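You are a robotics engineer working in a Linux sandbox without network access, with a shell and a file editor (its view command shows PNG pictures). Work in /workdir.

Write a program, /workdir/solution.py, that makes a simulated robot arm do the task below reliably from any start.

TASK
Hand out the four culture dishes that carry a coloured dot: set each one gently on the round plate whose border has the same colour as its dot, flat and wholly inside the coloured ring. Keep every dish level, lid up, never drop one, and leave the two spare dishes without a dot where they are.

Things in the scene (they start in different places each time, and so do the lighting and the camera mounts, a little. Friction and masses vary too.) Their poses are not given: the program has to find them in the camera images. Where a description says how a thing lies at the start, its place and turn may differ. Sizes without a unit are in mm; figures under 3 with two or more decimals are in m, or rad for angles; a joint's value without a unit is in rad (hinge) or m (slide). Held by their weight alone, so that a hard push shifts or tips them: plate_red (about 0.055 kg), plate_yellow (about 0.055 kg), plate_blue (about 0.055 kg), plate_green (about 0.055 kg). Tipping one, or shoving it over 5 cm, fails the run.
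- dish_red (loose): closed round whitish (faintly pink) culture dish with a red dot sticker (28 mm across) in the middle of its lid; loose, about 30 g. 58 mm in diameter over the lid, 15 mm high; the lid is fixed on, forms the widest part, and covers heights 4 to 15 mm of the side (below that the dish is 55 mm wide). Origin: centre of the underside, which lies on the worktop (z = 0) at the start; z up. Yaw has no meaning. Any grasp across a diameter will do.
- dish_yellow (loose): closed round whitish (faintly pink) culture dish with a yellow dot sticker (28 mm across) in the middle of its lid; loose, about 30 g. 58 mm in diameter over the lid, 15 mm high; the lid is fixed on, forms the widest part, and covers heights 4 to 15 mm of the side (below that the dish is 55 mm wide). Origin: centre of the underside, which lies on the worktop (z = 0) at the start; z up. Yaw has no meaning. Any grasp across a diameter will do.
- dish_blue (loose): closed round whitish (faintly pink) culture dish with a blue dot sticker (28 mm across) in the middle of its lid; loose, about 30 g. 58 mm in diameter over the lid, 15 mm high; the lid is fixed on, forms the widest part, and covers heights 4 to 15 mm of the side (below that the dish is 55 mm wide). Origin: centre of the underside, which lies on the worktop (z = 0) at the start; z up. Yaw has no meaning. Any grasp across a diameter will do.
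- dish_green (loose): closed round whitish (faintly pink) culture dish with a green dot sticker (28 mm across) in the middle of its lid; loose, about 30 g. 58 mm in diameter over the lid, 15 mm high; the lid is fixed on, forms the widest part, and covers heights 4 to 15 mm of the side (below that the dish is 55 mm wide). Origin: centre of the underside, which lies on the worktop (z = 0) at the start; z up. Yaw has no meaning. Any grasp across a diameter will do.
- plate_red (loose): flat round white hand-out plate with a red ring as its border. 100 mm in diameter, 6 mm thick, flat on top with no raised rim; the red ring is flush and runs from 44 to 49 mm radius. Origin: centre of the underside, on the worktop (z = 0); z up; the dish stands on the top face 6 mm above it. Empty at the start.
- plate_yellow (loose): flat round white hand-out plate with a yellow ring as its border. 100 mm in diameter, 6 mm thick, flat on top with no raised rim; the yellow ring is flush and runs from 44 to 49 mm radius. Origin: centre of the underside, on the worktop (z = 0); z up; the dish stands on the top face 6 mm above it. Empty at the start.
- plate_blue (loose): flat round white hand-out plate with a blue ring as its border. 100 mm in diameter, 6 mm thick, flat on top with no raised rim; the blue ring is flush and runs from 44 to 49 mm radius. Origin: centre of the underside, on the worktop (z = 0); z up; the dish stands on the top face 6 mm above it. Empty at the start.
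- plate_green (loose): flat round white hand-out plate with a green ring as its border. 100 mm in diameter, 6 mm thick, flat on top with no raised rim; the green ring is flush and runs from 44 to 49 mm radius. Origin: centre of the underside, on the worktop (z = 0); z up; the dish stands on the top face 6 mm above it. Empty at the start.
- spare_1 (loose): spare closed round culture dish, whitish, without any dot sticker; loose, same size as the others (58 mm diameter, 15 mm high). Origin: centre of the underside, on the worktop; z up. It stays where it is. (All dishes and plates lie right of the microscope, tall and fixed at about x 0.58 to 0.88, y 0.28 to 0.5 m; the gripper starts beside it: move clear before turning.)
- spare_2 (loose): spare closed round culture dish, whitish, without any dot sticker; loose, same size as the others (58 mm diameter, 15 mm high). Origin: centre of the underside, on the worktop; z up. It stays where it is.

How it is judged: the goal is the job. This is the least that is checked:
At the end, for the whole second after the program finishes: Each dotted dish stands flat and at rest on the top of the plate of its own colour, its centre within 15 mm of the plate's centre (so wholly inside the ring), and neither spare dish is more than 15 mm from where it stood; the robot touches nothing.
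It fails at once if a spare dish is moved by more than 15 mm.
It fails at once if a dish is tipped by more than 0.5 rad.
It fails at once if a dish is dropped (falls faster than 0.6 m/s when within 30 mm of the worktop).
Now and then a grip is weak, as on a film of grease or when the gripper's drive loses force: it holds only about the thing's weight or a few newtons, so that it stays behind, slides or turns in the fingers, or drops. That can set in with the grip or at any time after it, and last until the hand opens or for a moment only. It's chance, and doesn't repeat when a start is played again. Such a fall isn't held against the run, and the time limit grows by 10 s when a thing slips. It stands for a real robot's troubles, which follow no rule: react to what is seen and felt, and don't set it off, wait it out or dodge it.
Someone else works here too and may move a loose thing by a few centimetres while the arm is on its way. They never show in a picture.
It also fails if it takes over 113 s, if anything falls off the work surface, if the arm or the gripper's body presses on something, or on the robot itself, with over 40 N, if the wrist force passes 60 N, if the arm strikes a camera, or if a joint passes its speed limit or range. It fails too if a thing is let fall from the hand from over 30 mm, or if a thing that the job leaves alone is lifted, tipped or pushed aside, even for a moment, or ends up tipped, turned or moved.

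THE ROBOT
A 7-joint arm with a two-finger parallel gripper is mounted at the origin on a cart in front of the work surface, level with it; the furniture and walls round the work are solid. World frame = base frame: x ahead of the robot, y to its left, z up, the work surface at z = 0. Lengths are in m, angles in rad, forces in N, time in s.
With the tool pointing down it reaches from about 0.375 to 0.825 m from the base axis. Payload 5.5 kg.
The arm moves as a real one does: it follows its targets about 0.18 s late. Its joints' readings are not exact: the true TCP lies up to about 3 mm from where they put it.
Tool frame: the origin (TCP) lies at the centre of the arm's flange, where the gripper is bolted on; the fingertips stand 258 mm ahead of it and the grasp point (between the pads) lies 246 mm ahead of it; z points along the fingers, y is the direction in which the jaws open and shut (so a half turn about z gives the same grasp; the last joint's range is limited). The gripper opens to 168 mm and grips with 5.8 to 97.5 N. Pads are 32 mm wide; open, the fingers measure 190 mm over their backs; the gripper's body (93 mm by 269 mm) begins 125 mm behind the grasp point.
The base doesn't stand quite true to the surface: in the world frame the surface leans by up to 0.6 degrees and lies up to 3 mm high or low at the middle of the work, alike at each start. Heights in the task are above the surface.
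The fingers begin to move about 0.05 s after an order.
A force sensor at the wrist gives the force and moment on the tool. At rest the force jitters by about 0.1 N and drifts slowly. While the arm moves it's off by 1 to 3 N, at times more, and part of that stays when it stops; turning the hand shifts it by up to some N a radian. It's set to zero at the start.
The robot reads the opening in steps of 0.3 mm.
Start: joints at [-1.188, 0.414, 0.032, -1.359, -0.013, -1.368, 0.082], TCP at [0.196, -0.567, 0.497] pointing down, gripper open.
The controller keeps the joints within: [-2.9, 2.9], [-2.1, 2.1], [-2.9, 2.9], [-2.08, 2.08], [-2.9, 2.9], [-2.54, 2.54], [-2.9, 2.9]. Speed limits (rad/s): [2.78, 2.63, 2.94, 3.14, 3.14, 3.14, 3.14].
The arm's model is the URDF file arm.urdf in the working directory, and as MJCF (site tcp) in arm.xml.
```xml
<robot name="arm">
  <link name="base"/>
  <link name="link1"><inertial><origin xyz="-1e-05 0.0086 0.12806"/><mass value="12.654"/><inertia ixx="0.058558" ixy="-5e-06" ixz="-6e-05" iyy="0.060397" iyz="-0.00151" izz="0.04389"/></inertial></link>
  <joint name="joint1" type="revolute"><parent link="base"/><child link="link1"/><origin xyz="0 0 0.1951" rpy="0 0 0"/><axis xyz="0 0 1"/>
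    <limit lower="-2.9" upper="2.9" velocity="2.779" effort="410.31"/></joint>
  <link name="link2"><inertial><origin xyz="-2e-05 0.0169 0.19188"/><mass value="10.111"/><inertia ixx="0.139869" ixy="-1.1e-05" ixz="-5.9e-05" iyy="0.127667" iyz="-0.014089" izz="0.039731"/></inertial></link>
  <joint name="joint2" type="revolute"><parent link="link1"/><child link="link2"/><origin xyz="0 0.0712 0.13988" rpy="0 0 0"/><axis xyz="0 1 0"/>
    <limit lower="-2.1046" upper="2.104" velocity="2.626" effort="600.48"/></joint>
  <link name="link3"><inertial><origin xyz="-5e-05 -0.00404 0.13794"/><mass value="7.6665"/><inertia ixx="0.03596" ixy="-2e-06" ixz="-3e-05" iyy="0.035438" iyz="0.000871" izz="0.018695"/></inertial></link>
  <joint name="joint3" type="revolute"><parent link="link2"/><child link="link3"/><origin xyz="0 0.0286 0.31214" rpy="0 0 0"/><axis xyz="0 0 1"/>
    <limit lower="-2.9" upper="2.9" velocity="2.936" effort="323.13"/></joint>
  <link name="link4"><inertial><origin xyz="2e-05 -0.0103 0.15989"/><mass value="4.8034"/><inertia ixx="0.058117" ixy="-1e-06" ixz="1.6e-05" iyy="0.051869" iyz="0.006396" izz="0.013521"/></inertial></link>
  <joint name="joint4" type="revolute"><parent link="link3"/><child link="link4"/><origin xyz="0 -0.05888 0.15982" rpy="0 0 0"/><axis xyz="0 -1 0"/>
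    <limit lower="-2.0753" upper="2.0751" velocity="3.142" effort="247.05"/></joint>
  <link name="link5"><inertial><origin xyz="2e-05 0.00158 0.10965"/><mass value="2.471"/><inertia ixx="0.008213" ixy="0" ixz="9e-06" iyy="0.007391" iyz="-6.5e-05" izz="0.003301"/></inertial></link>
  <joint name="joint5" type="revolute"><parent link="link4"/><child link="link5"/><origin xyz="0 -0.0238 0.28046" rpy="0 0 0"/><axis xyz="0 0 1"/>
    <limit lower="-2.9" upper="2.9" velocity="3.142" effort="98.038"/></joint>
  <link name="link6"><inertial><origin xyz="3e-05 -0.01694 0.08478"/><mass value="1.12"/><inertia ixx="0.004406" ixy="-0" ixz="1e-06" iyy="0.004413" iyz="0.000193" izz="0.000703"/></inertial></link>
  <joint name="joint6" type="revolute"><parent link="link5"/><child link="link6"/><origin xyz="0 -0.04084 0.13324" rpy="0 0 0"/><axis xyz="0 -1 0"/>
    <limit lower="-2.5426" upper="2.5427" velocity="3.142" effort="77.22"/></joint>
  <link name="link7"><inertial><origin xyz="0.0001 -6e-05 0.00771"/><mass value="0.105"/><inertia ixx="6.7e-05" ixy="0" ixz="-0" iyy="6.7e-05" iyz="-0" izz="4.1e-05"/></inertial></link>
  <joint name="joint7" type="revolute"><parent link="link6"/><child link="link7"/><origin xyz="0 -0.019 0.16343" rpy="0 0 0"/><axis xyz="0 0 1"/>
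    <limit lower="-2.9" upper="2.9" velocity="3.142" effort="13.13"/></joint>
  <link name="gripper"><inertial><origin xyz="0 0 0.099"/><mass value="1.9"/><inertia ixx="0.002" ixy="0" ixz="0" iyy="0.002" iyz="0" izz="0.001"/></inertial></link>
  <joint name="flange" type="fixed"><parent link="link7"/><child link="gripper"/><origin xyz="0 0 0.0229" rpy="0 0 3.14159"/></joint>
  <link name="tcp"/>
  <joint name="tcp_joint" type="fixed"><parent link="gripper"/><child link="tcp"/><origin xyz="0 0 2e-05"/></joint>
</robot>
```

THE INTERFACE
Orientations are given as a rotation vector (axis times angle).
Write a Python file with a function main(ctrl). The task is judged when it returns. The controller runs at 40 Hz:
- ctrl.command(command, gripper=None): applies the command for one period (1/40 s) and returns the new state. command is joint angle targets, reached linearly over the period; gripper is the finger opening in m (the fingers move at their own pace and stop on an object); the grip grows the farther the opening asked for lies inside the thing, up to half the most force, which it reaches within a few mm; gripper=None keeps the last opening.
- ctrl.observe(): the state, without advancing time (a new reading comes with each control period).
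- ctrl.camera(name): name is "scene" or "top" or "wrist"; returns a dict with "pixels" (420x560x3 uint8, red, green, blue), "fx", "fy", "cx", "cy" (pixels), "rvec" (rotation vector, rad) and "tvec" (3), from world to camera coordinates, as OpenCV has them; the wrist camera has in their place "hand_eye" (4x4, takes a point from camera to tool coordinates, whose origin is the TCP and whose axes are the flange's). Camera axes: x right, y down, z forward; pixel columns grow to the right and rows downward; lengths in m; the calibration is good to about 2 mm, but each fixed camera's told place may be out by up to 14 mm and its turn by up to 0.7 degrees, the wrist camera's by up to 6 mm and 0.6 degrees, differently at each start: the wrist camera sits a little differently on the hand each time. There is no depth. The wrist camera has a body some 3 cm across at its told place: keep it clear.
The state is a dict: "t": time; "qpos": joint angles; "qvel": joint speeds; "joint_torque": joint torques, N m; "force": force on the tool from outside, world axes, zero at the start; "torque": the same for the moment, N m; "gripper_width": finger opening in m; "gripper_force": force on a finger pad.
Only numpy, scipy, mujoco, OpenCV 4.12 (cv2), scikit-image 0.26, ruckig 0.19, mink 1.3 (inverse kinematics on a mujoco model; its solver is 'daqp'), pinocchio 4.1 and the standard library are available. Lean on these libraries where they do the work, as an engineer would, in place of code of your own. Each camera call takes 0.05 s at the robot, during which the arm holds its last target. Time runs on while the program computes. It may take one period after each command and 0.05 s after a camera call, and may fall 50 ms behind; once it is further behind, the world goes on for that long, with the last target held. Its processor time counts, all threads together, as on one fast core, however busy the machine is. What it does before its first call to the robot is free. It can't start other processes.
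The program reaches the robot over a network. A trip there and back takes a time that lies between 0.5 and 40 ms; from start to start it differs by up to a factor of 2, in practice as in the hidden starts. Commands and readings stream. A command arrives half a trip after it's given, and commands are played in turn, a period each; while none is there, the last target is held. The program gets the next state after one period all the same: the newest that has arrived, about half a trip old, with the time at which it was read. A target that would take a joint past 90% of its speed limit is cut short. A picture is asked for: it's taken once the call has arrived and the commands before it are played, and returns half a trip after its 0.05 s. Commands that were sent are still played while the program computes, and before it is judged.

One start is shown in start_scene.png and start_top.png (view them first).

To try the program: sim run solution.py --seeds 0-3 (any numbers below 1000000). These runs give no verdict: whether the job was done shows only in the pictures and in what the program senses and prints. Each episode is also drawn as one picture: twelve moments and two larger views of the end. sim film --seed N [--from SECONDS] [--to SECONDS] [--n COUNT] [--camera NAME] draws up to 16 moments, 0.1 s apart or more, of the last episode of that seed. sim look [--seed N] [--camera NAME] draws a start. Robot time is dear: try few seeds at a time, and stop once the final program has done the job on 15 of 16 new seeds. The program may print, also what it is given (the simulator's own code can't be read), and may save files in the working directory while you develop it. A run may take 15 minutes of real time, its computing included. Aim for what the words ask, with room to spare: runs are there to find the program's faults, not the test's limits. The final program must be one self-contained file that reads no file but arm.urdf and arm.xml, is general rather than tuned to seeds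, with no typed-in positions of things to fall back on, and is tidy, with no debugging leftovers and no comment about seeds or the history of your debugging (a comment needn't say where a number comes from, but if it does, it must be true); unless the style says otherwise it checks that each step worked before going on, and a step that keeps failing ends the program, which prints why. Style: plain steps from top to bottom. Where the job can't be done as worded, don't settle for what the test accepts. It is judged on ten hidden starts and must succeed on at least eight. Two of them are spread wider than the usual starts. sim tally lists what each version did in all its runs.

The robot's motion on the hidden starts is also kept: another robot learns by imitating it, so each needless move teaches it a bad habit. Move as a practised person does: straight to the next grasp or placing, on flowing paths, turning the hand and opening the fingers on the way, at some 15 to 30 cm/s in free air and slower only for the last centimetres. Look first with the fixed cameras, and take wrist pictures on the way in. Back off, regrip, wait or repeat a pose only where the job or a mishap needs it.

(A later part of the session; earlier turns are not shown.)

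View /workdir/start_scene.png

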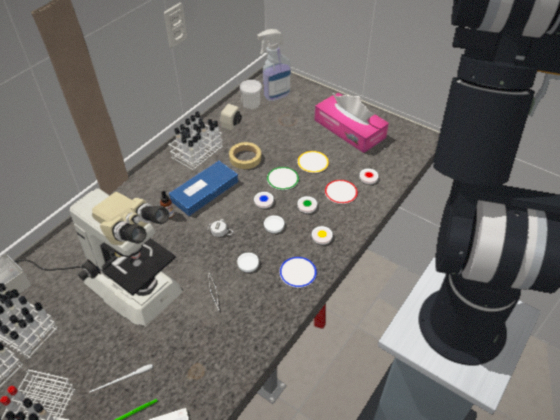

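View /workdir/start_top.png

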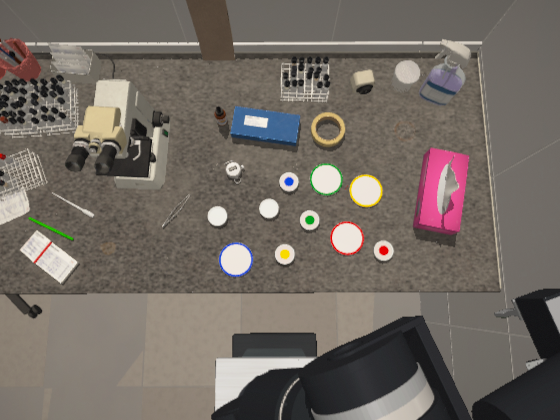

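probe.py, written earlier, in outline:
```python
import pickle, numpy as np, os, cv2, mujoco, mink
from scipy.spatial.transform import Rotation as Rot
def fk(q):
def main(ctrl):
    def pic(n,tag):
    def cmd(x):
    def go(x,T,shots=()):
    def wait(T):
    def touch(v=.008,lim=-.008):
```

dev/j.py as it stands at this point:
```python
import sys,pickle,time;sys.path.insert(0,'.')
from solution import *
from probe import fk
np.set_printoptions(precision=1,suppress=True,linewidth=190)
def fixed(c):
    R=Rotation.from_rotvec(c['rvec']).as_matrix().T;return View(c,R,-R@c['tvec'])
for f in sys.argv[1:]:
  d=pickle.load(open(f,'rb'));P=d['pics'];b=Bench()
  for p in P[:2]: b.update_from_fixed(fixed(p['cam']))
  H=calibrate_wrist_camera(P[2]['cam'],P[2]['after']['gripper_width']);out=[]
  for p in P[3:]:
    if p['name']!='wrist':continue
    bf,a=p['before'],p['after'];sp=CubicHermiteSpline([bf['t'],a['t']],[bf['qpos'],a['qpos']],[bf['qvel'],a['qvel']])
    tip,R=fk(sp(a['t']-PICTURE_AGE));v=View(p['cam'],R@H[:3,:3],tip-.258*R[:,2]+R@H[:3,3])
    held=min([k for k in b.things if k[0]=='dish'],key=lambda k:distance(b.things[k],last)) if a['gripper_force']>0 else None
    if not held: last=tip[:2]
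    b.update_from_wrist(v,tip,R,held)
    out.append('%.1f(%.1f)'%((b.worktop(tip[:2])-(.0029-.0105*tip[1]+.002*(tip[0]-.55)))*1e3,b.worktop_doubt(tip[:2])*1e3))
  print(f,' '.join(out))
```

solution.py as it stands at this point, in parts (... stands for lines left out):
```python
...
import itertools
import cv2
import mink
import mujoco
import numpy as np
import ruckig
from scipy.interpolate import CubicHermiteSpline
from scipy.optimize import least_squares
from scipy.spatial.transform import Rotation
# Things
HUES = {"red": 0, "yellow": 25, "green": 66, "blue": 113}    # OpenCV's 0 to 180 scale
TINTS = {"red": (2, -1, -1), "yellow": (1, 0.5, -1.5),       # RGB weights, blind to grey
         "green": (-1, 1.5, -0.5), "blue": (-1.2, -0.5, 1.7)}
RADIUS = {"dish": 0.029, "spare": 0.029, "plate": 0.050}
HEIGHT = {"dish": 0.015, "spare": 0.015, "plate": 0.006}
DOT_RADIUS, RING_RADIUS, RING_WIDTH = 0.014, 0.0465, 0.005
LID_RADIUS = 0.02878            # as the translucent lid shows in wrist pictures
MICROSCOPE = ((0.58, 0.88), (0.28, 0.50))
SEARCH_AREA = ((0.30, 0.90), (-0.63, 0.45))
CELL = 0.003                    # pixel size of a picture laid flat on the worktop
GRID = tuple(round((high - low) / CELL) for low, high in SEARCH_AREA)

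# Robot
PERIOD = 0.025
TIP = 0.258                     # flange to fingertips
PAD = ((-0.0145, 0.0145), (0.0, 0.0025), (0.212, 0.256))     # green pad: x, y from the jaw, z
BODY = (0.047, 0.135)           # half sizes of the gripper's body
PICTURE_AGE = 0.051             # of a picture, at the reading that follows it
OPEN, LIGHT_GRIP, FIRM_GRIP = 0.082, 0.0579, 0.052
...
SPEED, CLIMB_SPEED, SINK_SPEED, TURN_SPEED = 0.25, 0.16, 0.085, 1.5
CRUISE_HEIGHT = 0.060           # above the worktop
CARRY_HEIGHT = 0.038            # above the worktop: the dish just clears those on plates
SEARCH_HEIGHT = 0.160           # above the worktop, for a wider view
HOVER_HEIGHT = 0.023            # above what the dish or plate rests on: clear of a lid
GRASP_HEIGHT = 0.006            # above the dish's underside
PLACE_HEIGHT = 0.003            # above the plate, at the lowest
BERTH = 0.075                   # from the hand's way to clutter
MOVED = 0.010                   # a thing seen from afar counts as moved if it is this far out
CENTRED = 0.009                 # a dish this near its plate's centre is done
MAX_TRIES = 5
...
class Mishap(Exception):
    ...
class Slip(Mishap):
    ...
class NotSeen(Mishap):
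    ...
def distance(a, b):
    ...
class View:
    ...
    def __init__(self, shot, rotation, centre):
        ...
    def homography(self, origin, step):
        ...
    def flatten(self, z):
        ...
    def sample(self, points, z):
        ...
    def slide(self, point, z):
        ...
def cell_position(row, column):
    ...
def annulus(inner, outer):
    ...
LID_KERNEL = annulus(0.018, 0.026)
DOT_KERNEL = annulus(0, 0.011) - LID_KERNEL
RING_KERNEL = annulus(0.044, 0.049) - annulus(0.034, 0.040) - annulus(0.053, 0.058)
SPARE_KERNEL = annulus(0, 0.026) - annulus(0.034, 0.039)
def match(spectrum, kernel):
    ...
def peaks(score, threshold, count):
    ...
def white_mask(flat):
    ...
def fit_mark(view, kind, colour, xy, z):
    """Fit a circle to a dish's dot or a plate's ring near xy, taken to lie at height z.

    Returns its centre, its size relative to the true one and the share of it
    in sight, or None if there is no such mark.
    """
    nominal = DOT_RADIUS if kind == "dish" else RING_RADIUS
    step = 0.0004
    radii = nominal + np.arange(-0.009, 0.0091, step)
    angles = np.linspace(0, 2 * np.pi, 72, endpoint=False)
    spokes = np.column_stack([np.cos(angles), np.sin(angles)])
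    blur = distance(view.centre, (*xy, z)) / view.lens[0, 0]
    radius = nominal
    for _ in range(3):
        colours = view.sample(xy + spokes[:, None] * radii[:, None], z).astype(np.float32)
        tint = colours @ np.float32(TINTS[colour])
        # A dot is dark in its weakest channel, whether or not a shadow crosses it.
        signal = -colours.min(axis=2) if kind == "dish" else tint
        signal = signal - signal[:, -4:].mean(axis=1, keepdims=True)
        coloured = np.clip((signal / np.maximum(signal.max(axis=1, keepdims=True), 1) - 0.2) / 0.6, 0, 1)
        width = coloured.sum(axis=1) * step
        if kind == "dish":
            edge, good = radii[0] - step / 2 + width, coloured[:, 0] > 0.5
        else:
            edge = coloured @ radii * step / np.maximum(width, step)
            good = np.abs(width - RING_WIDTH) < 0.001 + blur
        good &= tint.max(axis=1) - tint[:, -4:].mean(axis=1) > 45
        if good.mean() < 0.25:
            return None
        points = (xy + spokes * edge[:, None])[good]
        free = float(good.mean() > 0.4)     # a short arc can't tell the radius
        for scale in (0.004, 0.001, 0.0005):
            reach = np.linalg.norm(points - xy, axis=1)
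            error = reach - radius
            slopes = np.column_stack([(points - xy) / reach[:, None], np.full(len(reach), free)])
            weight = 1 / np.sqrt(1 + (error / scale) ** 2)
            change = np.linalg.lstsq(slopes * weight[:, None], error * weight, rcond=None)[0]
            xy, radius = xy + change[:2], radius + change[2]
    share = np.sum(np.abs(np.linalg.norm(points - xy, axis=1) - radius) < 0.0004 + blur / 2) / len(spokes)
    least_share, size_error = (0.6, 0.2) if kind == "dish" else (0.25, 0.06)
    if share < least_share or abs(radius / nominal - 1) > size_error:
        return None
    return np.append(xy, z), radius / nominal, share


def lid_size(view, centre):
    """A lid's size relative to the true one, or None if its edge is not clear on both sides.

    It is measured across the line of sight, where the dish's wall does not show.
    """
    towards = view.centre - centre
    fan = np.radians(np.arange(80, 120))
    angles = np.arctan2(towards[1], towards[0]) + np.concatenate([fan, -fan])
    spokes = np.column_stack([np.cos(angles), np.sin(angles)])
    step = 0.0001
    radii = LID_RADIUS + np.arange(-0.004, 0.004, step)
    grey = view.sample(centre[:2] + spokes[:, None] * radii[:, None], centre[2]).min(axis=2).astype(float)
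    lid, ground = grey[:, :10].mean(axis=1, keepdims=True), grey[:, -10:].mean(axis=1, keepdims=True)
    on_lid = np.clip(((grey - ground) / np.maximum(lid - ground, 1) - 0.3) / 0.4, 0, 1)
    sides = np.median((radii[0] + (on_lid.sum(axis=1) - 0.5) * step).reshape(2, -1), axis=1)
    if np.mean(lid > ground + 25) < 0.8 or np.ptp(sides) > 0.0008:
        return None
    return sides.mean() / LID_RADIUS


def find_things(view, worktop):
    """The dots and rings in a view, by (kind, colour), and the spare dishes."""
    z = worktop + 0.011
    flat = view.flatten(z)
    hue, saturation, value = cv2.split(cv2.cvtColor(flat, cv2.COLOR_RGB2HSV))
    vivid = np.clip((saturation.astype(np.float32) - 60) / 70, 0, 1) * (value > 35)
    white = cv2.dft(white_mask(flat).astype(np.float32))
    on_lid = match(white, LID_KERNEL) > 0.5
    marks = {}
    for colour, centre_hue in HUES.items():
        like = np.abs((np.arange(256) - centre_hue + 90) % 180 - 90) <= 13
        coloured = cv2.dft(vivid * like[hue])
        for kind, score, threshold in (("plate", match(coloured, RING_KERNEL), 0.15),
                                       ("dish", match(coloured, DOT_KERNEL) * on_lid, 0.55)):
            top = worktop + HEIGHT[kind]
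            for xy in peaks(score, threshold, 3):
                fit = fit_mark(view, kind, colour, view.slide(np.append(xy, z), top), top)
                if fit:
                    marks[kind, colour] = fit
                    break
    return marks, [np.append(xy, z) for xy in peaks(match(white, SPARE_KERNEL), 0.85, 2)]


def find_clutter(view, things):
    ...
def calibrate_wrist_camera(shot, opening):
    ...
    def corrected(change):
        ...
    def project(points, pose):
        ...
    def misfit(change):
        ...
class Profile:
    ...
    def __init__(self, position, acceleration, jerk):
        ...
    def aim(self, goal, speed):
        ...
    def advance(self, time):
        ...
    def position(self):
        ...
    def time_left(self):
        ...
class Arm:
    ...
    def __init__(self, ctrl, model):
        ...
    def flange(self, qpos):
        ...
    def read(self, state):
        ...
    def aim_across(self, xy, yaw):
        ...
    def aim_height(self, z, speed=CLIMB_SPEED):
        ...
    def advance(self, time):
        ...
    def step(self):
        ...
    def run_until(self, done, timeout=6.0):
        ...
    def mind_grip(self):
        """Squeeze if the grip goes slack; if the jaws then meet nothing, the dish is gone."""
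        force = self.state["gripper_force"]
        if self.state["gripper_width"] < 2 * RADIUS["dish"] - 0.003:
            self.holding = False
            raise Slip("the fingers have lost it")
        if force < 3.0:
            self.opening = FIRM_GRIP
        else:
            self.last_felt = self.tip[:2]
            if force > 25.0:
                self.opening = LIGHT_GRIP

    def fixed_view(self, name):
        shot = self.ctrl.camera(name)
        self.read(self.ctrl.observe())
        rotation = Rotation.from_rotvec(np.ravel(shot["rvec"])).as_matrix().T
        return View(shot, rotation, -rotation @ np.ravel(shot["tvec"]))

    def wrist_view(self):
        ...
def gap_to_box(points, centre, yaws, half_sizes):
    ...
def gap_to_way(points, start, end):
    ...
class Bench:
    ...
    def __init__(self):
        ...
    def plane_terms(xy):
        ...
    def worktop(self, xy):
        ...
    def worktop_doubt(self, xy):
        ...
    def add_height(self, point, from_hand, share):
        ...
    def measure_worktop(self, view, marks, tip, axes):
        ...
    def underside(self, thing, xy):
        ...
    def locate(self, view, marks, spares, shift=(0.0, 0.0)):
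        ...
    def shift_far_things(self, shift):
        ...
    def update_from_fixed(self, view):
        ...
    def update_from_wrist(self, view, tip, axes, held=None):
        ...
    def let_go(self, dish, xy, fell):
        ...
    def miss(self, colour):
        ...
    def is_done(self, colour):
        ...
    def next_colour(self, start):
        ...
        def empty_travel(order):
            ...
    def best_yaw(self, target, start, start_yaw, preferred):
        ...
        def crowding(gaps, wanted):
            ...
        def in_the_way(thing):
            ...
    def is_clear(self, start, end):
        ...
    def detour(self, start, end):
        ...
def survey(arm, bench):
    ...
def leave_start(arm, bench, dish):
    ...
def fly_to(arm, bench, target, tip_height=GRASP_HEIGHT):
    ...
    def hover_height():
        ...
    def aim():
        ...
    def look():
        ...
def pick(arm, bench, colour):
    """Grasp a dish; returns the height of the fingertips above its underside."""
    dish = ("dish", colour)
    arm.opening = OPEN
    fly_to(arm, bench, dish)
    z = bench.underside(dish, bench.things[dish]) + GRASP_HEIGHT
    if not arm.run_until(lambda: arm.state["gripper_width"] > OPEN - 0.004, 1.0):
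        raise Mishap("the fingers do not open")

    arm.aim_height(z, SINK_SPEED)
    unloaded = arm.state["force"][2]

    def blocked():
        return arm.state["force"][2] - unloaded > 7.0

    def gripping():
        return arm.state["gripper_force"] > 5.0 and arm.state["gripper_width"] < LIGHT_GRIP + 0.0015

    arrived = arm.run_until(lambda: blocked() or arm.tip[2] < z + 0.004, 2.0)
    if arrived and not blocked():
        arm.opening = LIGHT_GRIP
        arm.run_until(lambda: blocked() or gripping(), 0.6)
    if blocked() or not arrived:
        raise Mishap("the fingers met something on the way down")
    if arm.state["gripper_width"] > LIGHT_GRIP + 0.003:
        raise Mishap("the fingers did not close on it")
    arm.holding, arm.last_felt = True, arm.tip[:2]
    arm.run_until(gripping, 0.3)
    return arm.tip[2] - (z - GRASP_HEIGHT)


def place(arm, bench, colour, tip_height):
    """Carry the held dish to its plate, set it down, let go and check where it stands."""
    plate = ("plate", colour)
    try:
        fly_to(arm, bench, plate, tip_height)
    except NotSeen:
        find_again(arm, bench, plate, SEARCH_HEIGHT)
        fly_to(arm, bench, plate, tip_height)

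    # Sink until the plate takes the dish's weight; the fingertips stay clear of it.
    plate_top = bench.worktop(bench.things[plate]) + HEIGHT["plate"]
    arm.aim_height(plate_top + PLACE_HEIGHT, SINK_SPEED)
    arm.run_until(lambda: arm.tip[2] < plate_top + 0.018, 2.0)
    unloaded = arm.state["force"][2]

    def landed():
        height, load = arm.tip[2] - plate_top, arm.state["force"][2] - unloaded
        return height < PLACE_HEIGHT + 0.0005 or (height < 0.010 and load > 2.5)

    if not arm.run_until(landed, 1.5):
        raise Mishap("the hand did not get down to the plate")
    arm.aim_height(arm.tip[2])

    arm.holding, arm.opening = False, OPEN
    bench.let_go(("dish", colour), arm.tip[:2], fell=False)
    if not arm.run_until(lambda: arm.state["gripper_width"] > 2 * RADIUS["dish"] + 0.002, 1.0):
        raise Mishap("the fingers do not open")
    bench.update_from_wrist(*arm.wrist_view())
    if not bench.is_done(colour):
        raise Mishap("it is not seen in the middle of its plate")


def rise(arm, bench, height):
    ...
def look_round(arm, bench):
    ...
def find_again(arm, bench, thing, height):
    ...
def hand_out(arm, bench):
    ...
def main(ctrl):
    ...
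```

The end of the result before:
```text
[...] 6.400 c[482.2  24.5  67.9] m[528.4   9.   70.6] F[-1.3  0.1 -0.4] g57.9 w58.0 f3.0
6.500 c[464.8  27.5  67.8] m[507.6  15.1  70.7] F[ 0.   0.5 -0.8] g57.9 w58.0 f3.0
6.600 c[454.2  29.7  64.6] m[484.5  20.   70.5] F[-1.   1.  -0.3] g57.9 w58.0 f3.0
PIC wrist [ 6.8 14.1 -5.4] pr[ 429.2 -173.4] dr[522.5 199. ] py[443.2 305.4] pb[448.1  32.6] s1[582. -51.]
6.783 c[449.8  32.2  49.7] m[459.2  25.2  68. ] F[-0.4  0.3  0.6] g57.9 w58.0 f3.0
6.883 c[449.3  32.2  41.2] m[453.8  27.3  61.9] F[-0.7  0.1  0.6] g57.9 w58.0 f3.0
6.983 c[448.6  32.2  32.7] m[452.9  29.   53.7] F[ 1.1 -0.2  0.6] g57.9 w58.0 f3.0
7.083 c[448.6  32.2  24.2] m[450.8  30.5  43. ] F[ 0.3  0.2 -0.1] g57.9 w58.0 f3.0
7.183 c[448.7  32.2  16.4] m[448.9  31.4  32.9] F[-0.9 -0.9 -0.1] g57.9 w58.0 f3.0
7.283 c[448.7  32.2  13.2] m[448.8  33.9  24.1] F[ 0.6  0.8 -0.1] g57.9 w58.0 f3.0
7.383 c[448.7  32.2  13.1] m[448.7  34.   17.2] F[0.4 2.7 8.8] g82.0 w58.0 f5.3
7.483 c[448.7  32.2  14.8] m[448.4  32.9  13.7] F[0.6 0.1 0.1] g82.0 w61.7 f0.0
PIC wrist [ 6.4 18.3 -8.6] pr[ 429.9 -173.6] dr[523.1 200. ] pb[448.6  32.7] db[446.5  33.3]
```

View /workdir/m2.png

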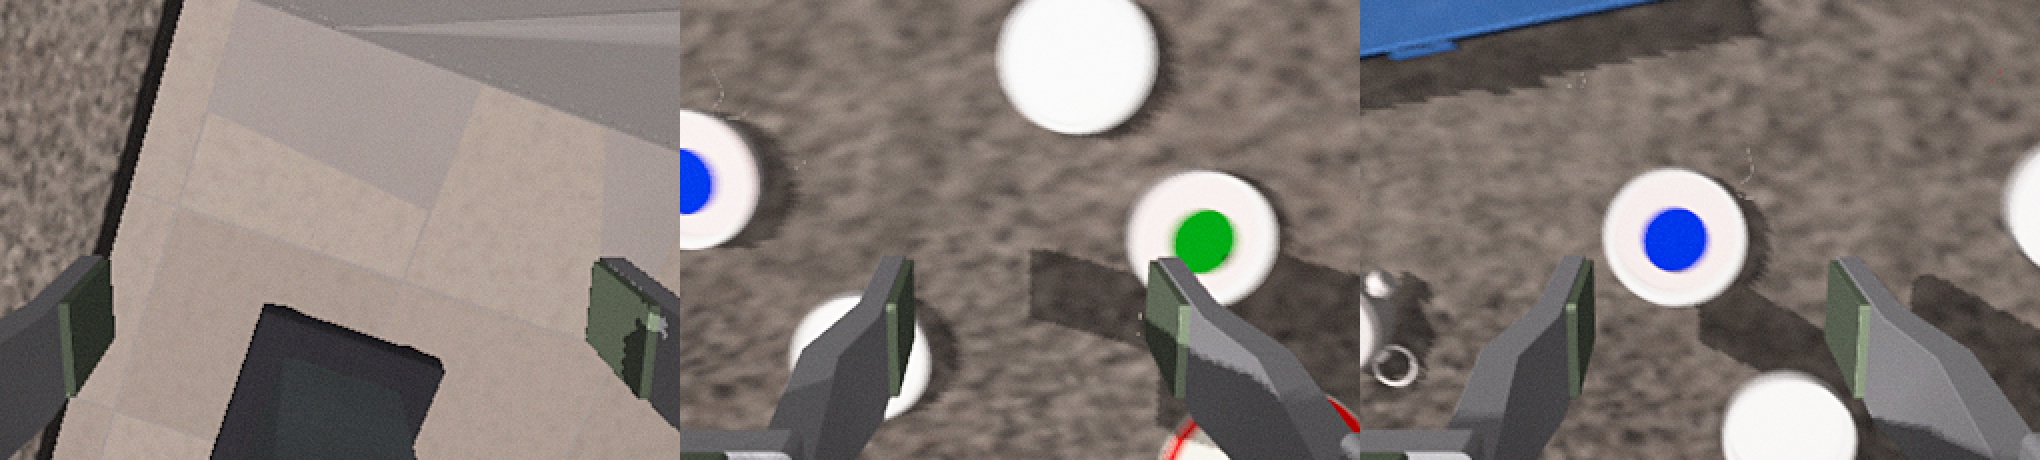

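```bash
cd /workdir; cat > dev/o.py <<'E'
import sys,pickle,glob;sys.path.insert(0,'.')
from solution import *
from probe import fk
np.set_printoptions(precision=2,suppress=True,linewidth=190)
rows=[]
for n,f in enumerate(sorted(glob.glob('dev/log_*')+glob.glob('dev/old/log_*'))):
  d=pickle.load(open(f,'rb'));W=[p for p in d['pics'] if p['name']=='wrist']
  H=calibrate_wrist_camera(W[0]['cam'],W[0]['after']['gripper_width'])
  for p in W[1:]:
    b,a=p['before'],p['after'];sp=CubicHermiteSpline([b['t'],a['t']],[b['qpos'],a['qpos']],[b['qvel'],a['qvel']])
    tip,R=fk(sp(a['t']-PICTURE_AGE));v=View(p['cam'],R@H[:3,:3],tip-.258*R[:,2]+R@H[:3,3])
    if a['gripper_force']>0 or tip[2]<.03: continue
    M=find_things(v,.003)[0]
    for th,(pt,size,share) in M.items():
        if th[0]!='dish' or share<.8 or distance(pt[:2],tip[:2])>.06 or any(k[0]=='plate' and distance(m[0][:2],pt[:2])<.085 for k,m in M.items()) or not lid_size(v,pt):continue
        zt=.0029-.0105*pt[1]+.002*(pt[0]-.55)+.015;xy=v.slide(pt,zt);t=v.centre[:2]-xy
        o=np.radians(np.arange(80,120));an=np.arctan2(t[1],t[0])+np.r_[o,-o];U=np.c_[np.cos(an),np.sin(an)];E=[]
        for gam in(1,2.2,4):
          for r0 in(.014,.029):
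            rr=r0+np.arange(-.004,.004,.0001)
            g=(v.sample(xy+U[:,None]*rr[:,None],zt).min(2)/255.)**gam;hi=g[:,:10].mean(1,keepdims=True);lo=g[:,-10:].mean(1,keepdims=True)
            e=rr[0]-.00005+np.clip(((g-lo)/(hi-lo+1e-6)-.3)/.4,0,1).sum(1)*.0001;E.append(np.median(e.reshape(2,-1),1).mean()*1e3)
        rows.append([n,v.centre[2]-zt,*E])
A=np.array(rows)
for i,gam in enumerate((1,2.2,4)):
    dot,lid=A[:,2+2*i],A[:,3+2*i];ok=abs(lid-np.median(lid))<.8
    for k in(0,.2,.35,.5,.7,1):
        y=lid+k*dot;m=np.median(y);dz=(y/m-1)*A[:,1]*1e3
        print(gam,k,round(m,3),len(dz),ok.sum(),'sd %.2f min %.1f max %.1f'%(dz[ok].std(),dz[ok].min(),dz[ok].max()),np.array([dz[ok&(A[:,0]==n)].mean() for n in np.unique(A[ok,0])]).round(1))
E
python dev/o.py
```

```text
1 0 28.823 74 73 sd 1.24 min -2.1 max 4.3 [ 0.8 -0.4  0.2  0.5 -1.  -0.1 -0.3  0.7 -0.1  1.   0.2  1.6 -0.6  2.4  0. ]
1 0.2 31.574 74 73 sd 0.97 min -2.0 max 3.2 [ 0.6 -0.5  0.1  0.3 -1.  -0.2 -0.5  0.6 -0.1  0.8  0.1  1.1 -0.6  1.2 -0. ]
1 0.35 33.629 74 73 sd 0.84 min -1.8 max 3.2 [ 0.5 -0.4  0.1  0.3 -0.9 -0.2 -0.5  0.6  0.   0.7  0.2  0.9 -0.6  0.5  0. ]
1 0.5 35.682 74 73 sd 0.77 min -1.7 max 3.2 [ 0.5 -0.4  0.2  0.2 -0.8 -0.2 -0.5  0.6  0.1  0.7  0.2  0.7 -0.5 -0.1  0.1]
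1 0.7 38.421 74 73 sd 0.75 min -1.9 max 3.2 [ 0.4 -0.4  0.2  0.2 -0.7 -0.2 -0.5  0.6  0.2  0.6  0.3  0.5 -0.4 -0.8  0.1]
1 1 42.529 74 73 sd 0.85 min -3.1 max 3.2 [ 0.4 -0.4  0.2  0.1 -0.5 -0.2 -0.6  0.6  0.3  0.5  0.4  0.2 -0.4 -1.7  0.2]
2.2 0 28.604 74 73 sd 1.20 min -1.9 max 3.6 [ 1.1 -0.5  0.6  0.4 -0.8 -0.4  0.5  1.1  0.1  1.3 -0.6  1.2 -0.4  1.4  0.1]
2.2 0.2 31.412 74 73 sd 1.02 min -1.7 max 3.3 [ 0.9 -0.6  0.3  0.2 -0.9 -0.5  0.2  0.8  0.1  1.  -0.6  0.8 -0.5  0.9  0. ]
2.2 0.35 33.516 74 73 sd 0.91 min -1.6 max 3.2 [ 0.7 -0.6  0.2  0.1 -0.9 -0.6 -0.   0.7  0.1  0.9 -0.5  0.7 -0.5  0.6  0. ]
2.2 0.5 35.613 74 73 sd 0.83 min -1.5 max 3.2 [ 0.6 -0.6  0.1  0.  -0.9 -0.6 -0.1  0.7  0.2  0.8 -0.5  0.6 -0.5  0.4  0.1]
2.2 0.7 38.403 74 73 sd 0.76 min -1.4 max 3.2 [ 0.6 -0.5  0.  -0.  -0.8 -0.5 -0.2  0.7  0.3  0.8 -0.3  0.5 -0.4  0.2  0.2]
2.2 1 42.587 74 73 sd 0.71 min -1.4 max 3.2 [ 0.5 -0.4 -0.  -0.  -0.7 -0.4 -0.3  0.7  0.5  0.7 -0.1  0.4 -0.3 -0.   0.3]
4 0 28.387 74 73 sd 1.33 min -2.0 max 4.1 [ 1.4 -0.6  0.8  0.6 -0.6 -0.5  1.   1.2  0.   1.6 -0.9  0.9 -0.4  0.   0.2]
4 0.2 31.224 74 73 sd 1.13 min -1.8 max 3.5 [ 1.1 -0.6  0.6  0.4 -0.7 -0.5  0.7  1.   0.1  1.3 -0.8  0.8 -0.4  0.2  0.2]
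4 0.35 33.357 74 73 sd 1.02 min -1.7 max 3.4 [ 0.9 -0.6  0.4  0.2 -0.8 -0.6  0.5  0.9  0.1  1.1 -0.7  0.7 -0.4  0.3  0.1]
4 0.5 35.483 74 73 sd 0.93 min -1.5 max 3.3 [ 0.8 -0.6  0.3  0.1 -0.8 -0.6  0.3  0.8  0.1  1.  -0.7  0.6 -0.4  0.4  0.2]
4 0.7 38.32 74 73 sd 0.84 min -1.5 max 3.2 [ 0.6 -0.6  0.1 -0.  -0.8 -0.6  0.1  0.7  0.2  0.8 -0.6  0.5 -0.4  0.5  0.2]
4 1 42.573 74 73 sd 0.78 min -1.5 max 3.1 [ 0.4 -0.6 -0.1 -0.2 -0.8 -0.6 -0.1  0.6  0.2  0.6 -0.5  0.4 -0.3  0.6  0.2]
```

```bash
cd /workdir; python - <<'E'
s=open('solution.py').read()
def rep(a,b):
    global s
    assert s.count(a)==1,a
    s=s.replace(a,b)
def between(a,b,new):
    global s
    i=s.index(a);j=s.index(b,i);s=s[:i]+new+s[j:]
rep("LID_RADIUS = 0.02878            # as the translucent lid shows in wrist pictures\n","DOT_PLUS_LID = 0.0426           # the two radii together, as they show in wrist pictures\n")
between("def lid_size(","def find_things(",'''def lid_size(view, centre):
    """A lid's size relative to the true one, or None if its edges are not clear on both sides.

    It is measured across the line of sight, where the dish's wall does not show.
    Blur shrinks the dot as much as it swells the lid, so their radii are added.
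    """
    towards = view.centre - centre
    fan = np.radians(np.arange(80, 120))
    angles = np.arctan2(towards[1], towards[0]) + np.concatenate([fan, -fan])
    spokes = np.column_stack([np.cos(angles), np.sin(angles)])
    step, total = 0.0001, 0.0
    for radius in (DOT_RADIUS, RADIUS["dish"]):
        radii = radius + np.arange(-0.004, 0.004, step)
        colours = view.sample(centre[:2] + spokes[:, None] * radii[:, None], centre[2])
        light = (colours.min(axis=2) / 255) ** 2.2
        inner, outer = light[:, :10].mean(axis=1, keepdims=True), light[:, -10:].mean(axis=1, keepdims=True)
        inside = np.clip(((light - outer) / (inner - outer + 1e-9) - 0.3) / 0.4, 0, 1)
        sides = np.median((radii[0] + (inside.sum(axis=1) - 0.5) * step).reshape(2, -1), axis=1)
        if np.mean(np.abs(inner - outer) > 0.08) < 0.8 or np.ptp(sides) > 0.0008:
            return None
        total += sides.mean()
    return total / DOT_PLUS_LID


''')
rep("(0.6, 0.2) if kind == \"dish\" else (0.25, 0.06)","(0.6, 0.3) if kind == \"dish\" else (0.25, 0.08)")
between('        """Squeeze if the grip','    def fixed_view','''        """Keep the grip light, but squeeze if it goes slack; if the jaws then meet nothing, it's gone."""
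        if self.state["gripper_width"] < 2 * RADIUS["dish"] - 0.003:
            self.holding = False
            raise Slip("the fingers have lost it")
        force = self.state["gripper_force"]
        if force < 1.5:
            self.opening = FIRM_GRIP
            return
        self.last_felt = self.tip[:2]
        if force < 5.0:
            self.opening = max(self.opening - 0.00004, FIRM_GRIP)
        elif force > 25.0:
            self.opening = LIGHT_GRIP

''')
rep('''    def gripping():
        return arm.state["gripper_force"] > 5.0 and''','''    def touching():
        return arm.state["gripper_force"] > 2.0 and''')
rep("blocked() or gripping(), 0.6","blocked() or touching(), 0.6")
rep("arm.run_until(gripping, 0.3)",'arm.run_until(lambda: arm.state["gripper_force"] > 5.0, 0.3)')
rep('''    if not arm.run_until(landed, 1.5):
''','''    if not arm.run_until(landed, 1.0) and arm.tip[2] > plate_top + 0.010:
''')
open('solution.py','w').write(s)
E
python dev/j.py dev/log_*.pkl dev/old/log_21[45]*.pkl | cut -c1-130
mkdir -p dev/look; for s in $(seq 100 123); do for c in wrist top; do f=$(sim look --seed $s --camera $c | awk '{print $2}'); mv $f dev/look/${c}_$s.png; done; done
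cat > dev/p.py <<'E'
import sys,pickle,glob;sys.path.insert(0,'.')
import solution
from solution import *
np.set_printoptions(precision=2,suppress=True,linewidth=190)
L=solution.least_squares;last=[]
def ls(*a,**k):
    r=L(*a,**k);last[:]=[r];return r
solution.least_squares=ls
D=[pickle.load(open(f,'rb'))['pics'] for f in glob.glob('dev/log_*')];print([d[2]['cam']['hand_eye'][:3,3]*1e3 for d in D])
I=[]
for s in range(100,124):
    try: calibrate_wrist_camera(dict(D[0][2]['cam'],pixels=cv2.imread(f'dev/look/wrist_{s}.png')[...,::-1].copy()),.16758)
    except Mishap as e: print(e)
    c=dict(D[0][0]['cam'],pixels=cv2.imread(f'dev/look/top_{s}.png')[...,::-1].copy());R=Rotation.from_rotvec(c['rvec']).as_matrix().T;v=View(c,R,-R@c['tvec'])
    b=Bench();b.update_from_fixed(v);P=np.array(list(b.things.values()));print(s,last[0].x,np.median(abs(last[0].fun)).round(2),np.percentile(abs(last[0].fun),90).round(2),len(b.things),P.min(0),P.max(0))
    cl,bu=find_clutter(v,b.things);im=v.flatten(0)[...,::-1].copy()
    for P,col in((cl,(0,255,255)),(bu,(0,0,255)),(P,(0,0,0))):
        for q in P: cv2.circle(im,tuple(np.round((q-cell_position(0,0))/CELL).astype(int).tolist()),1,col,-1)
    I.append(im)
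cv2.imwrite('m.png',np.vstack([np.hstack(I[i:i+8]) for i in(0,8,16)]))
E
python dev/p.py
```

View /workdir/m.png

```text
dev/log_21536518.pkl -2.6(4.4) 0.1(0.8) -0.0(0.6) -0.0(0.7) -0.1(0.8) 0.0(0.7) 0.2(0.6) 0.4(0.7) 0.5(1.2) 0.7(1.0) -0.1(0.6) -0.1(
dev/log_21539568.pkl 0.5(0.8) 1.6(2.0) 0.2(1.0) 0.1(0.8) 0.2(0.7) 0.2(0.7) 0.2(0.8) 0.0(0.5) -0.0(0.5) -0.5(0.6) -0.4(0.6) -0.0(0.
dev/log_21541621.pkl -0.9(1.9) -0.3(0.8) -0.3(0.5) -0.1(0.8) -0.0(0.9) -0.1(0.7) -0.3(0.6) -0.3(0.6) -0.4(0.5) -0.5(0.5) -0.7(0.5)
dev/old/log_21455278.pkl -1.4(3.0) -0.3(0.9) 0.2(1.0) 0.9(1.2) -0.4(0.6) -0.5(0.5) -0.6(0.6) -0.6(0.7) -0.3(0.8) -0.4(0.6) -0.4(0.
dev/old/log_21467991.pkl 
dev/old/log_21472091.pkl -4.8(5.1) -0.5(0.9) -0.3(1.0) -0.1(1.0) -0.3(0.6) 0.2(0.7) -0.2(0.7) -0.7(0.5) -0.7(0.6) -0.5(0.8) -0.5(0
dev/old/log_21472337.pkl -0.6(1.4) -0.5(0.9) -0.6(0.4) -0.5(0.4) -0.3(0.6) -0.1(0.5) 0.0(0.5) -0.4(0.6) -0.7(0.6) -0.6(0.7) -0.0(0
dev/old/log_21474405.pkl -0.3(3.1) -0.9(0.9) -0.8(0.8) -0.4(0.8) -0.6(0.6) -0.2(0.7) -0.2(0.7) -0.5(1.2) 0.0(1.3) -0.4(0.6) -0.2(0
dev/old/log_21494199.pkl 0.5(1.6) 0.2(0.8) 0.9(1.4) 0.0(1.1) -0.5(0.6) -0.4(0.5) -0.0(0.6) 0.1(0.6) -0.1(0.7) 0.0(0.6) -0.3(0.5) -
dev/old/log_21494391.pkl -7.1(6.5) 0.3(0.8) 0.9(1.0) 0.4(1.0) -0.2(0.6) 0.0(0.8) 0.0(0.7) 0.1(0.6) 0.1(0.6) -0.2(0.5) -0.3(0.4) -0
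dev/old/log_21494681.pkl -4.2(5.2) 0.6(0.8) 0.5(0.9) -0.1(1.1) -0.6(0.7) -0.6(0.7) -0.1(0.7) 0.5(1.0) 0.8(1.2) 0.4(0.9) 0.3(0.7) 0
dev/old/log_21494767.pkl -0.9(3.6) -0.4(0.8) -0.4(1.0) -0.5(1.0) -0.3(0.6) -0.3(0.5) -0.4(0.5) -0.2(0.5) 0.1(0.7) -0.2(0.6) -0.2(0
dev/old/log_21501996.pkl -7.6(6.7) 0.2(0.8) 0.3(1.0) -0.0(1.1) -0.3(0.6) -0.2(0.6) -0.1(0.6) 0.2(0.8) -0.3(0.9) -0.5(0.6) -0.1(0.4
dev/old/log_21502289.pkl -0.1(0.9) -0.2(0.5) -0.1(0.6) 0.1(0.9) -0.6(0.6) -0.5(0.6) -0.6(0.7) -0.5(0.7) -0.5(1.0) -0.8(0.6) -0.8(0
dev/old/log_21524765.pkl -0.1(2.8) -0.8(0.9) -0.5(1.1) 0.5(1.2) -0.0(0.7) 1.0(0.6) 0.8(0.7) 0.7(0.7) 0.7(0.6) 1.0(0.6) 1.3(0.8) 0.
dev/old/log_21524977.pkl 0.5(0.8) 0.5(0.8) 0.4(0.6) 1.4(1.9) 1.0(1.6) -0.1(0.7) -0.1(0.6) -0.3(0.7) -0.2(0.6) -0.0(0.6) -0.2(0.6) 
[array([ 84.86, -10.58,  19.56]), array([ 84.86, -10.59,  19.55]), array([ 84.86, -10.59,  19.55])]
100 [ 0.86  0.05  0.31  0.1  -0.64 -0.75  0.46] 0.26 0.63 10 [ 0.37 -0.31] [0.66 0.26]
101 [ 0.53 -0.29  0.59  0.27 -0.32  0.66  0.36] 0.22 0.48 10 [ 0.41 -0.26] [0.76 0.18]
102 [-0.65 -0.15 -1.16 -0.02 -0.21  0.04  0.35] 0.24 0.53 10 [ 0.4  -0.35] [0.7  0.19]
103 [ 0.28 -1.05  0.03  0.79  0.01 -0.54  0.3 ] 0.22 0.5 10 [ 0.4  -0.29] [0.65 0.26]
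104 [ 0.6   0.1   0.44  0.07 -0.34 -0.2   0.33] 0.25 0.54 10 [ 0.43 -0.37] [0.65 0.26]
105 [-0.43 -1.6   0.36  0.2   0.03  0.85  0.33] 0.24 0.5 10 [ 0.39 -0.33] [0.66 0.23]
106 [-0.26 -0.71  0.62  0.31  0.73 -0.01  0.29] 0.24 0.53 10 [ 0.41 -0.31] [0.64 0.25]
107 [ 0.04 -0.88 -0.28 -0.47  0.62  0.74  0.35] 0.25 0.46 10 [ 0.4  -0.32] [0.68 0.31]
108 [ 0.83 -0.24 -0.64  0.2   0.14 -0.78  0.29] 0.24 0.56 10 [ 0.42 -0.34] [0.67 0.17]
109 [-0.5  -1.7   0.35 -0.12 -0.33 -1.12  0.34] 0.24 0.53 10 [ 0.38 -0.48] [0.67 0.3 ]
110 [ 0.84 -0.36  0.88 -0.25  0.07 -0.1   0.34] 0.23 0.47 10 [ 0.38 -0.31] [0.67 0.23]
111 [ 0.35 -0.59  0.25 -0.06  0.01  0.86  0.25] 0.23 0.51 10 [ 0.37 -0.35] [0.66 0.25]
112 [-0.34 -1.13  0.5   0.11 -0.03  0.67  0.29] 0.21 0.5 10 [ 0.38 -0.36] [0.62 0.22]
113 [-1.26 -0.28  0.31 -0.24 -0.86 -0.63  0.31] 0.24 0.52 10 [ 0.41 -0.31] [0.69 0.19]
114 [ 0.27 -0.46 -0.64  0.09  0.29  0.05  0.31] 0.23 0.45 10 [ 0.43 -0.32] [0.65 0.22]
115 [-0.6  -0.42 -1.25 -0.65  0.5  -0.21  0.29] 0.25 0.48 10 [ 0.42 -0.38] [0.69 0.32]
116 [-1.15  0.34 -0.03 -0.67  0.17 -1.05  0.2 ] 0.25 0.57 10 [ 0.37 -0.31] [0.62 0.28]
117 [-0.7  -0.41 -1.19  0.06 -0.19 -0.24  0.25] 0.23 0.51 10 [ 0.41 -0.36] [0.66 0.24]
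118 [-0.23 -0.01 -0.34  0.27  0.22 -1.03  0.33] 0.23 0.46 10 [ 0.39 -0.29] [0.67 0.22]
119 [ 1.05 -0.67  0.64  1.15 -0.23 -1.04  0.35] 0.23 0.52 10 [ 0.4  -0.27] [0.67 0.29]
120 [-0.18  0.19 -0.16 -0.47  0.46 -0.6   0.33] 0.24 0.48 10 [ 0.43 -0.32] [0.65 0.27]
121 [-0.88 -1.16  0.7  -0.2  -0.12  0.29  0.36] 0.21 0.48 10 [ 0.39 -0.3 ] [0.65 0.27]
122 [ 0.27 -0.8  -0.74  0.16  0.53 -0.72  0.42] 0.23 0.51 10 [ 0.41 -0.34] [0.64 0.23]
123 [ 0.2  -0.21  0.67 -0.14  0.14  0.24  0.33] 0.24 0.58 10 [ 0.41 -0.26] [0.69 0.21]
```

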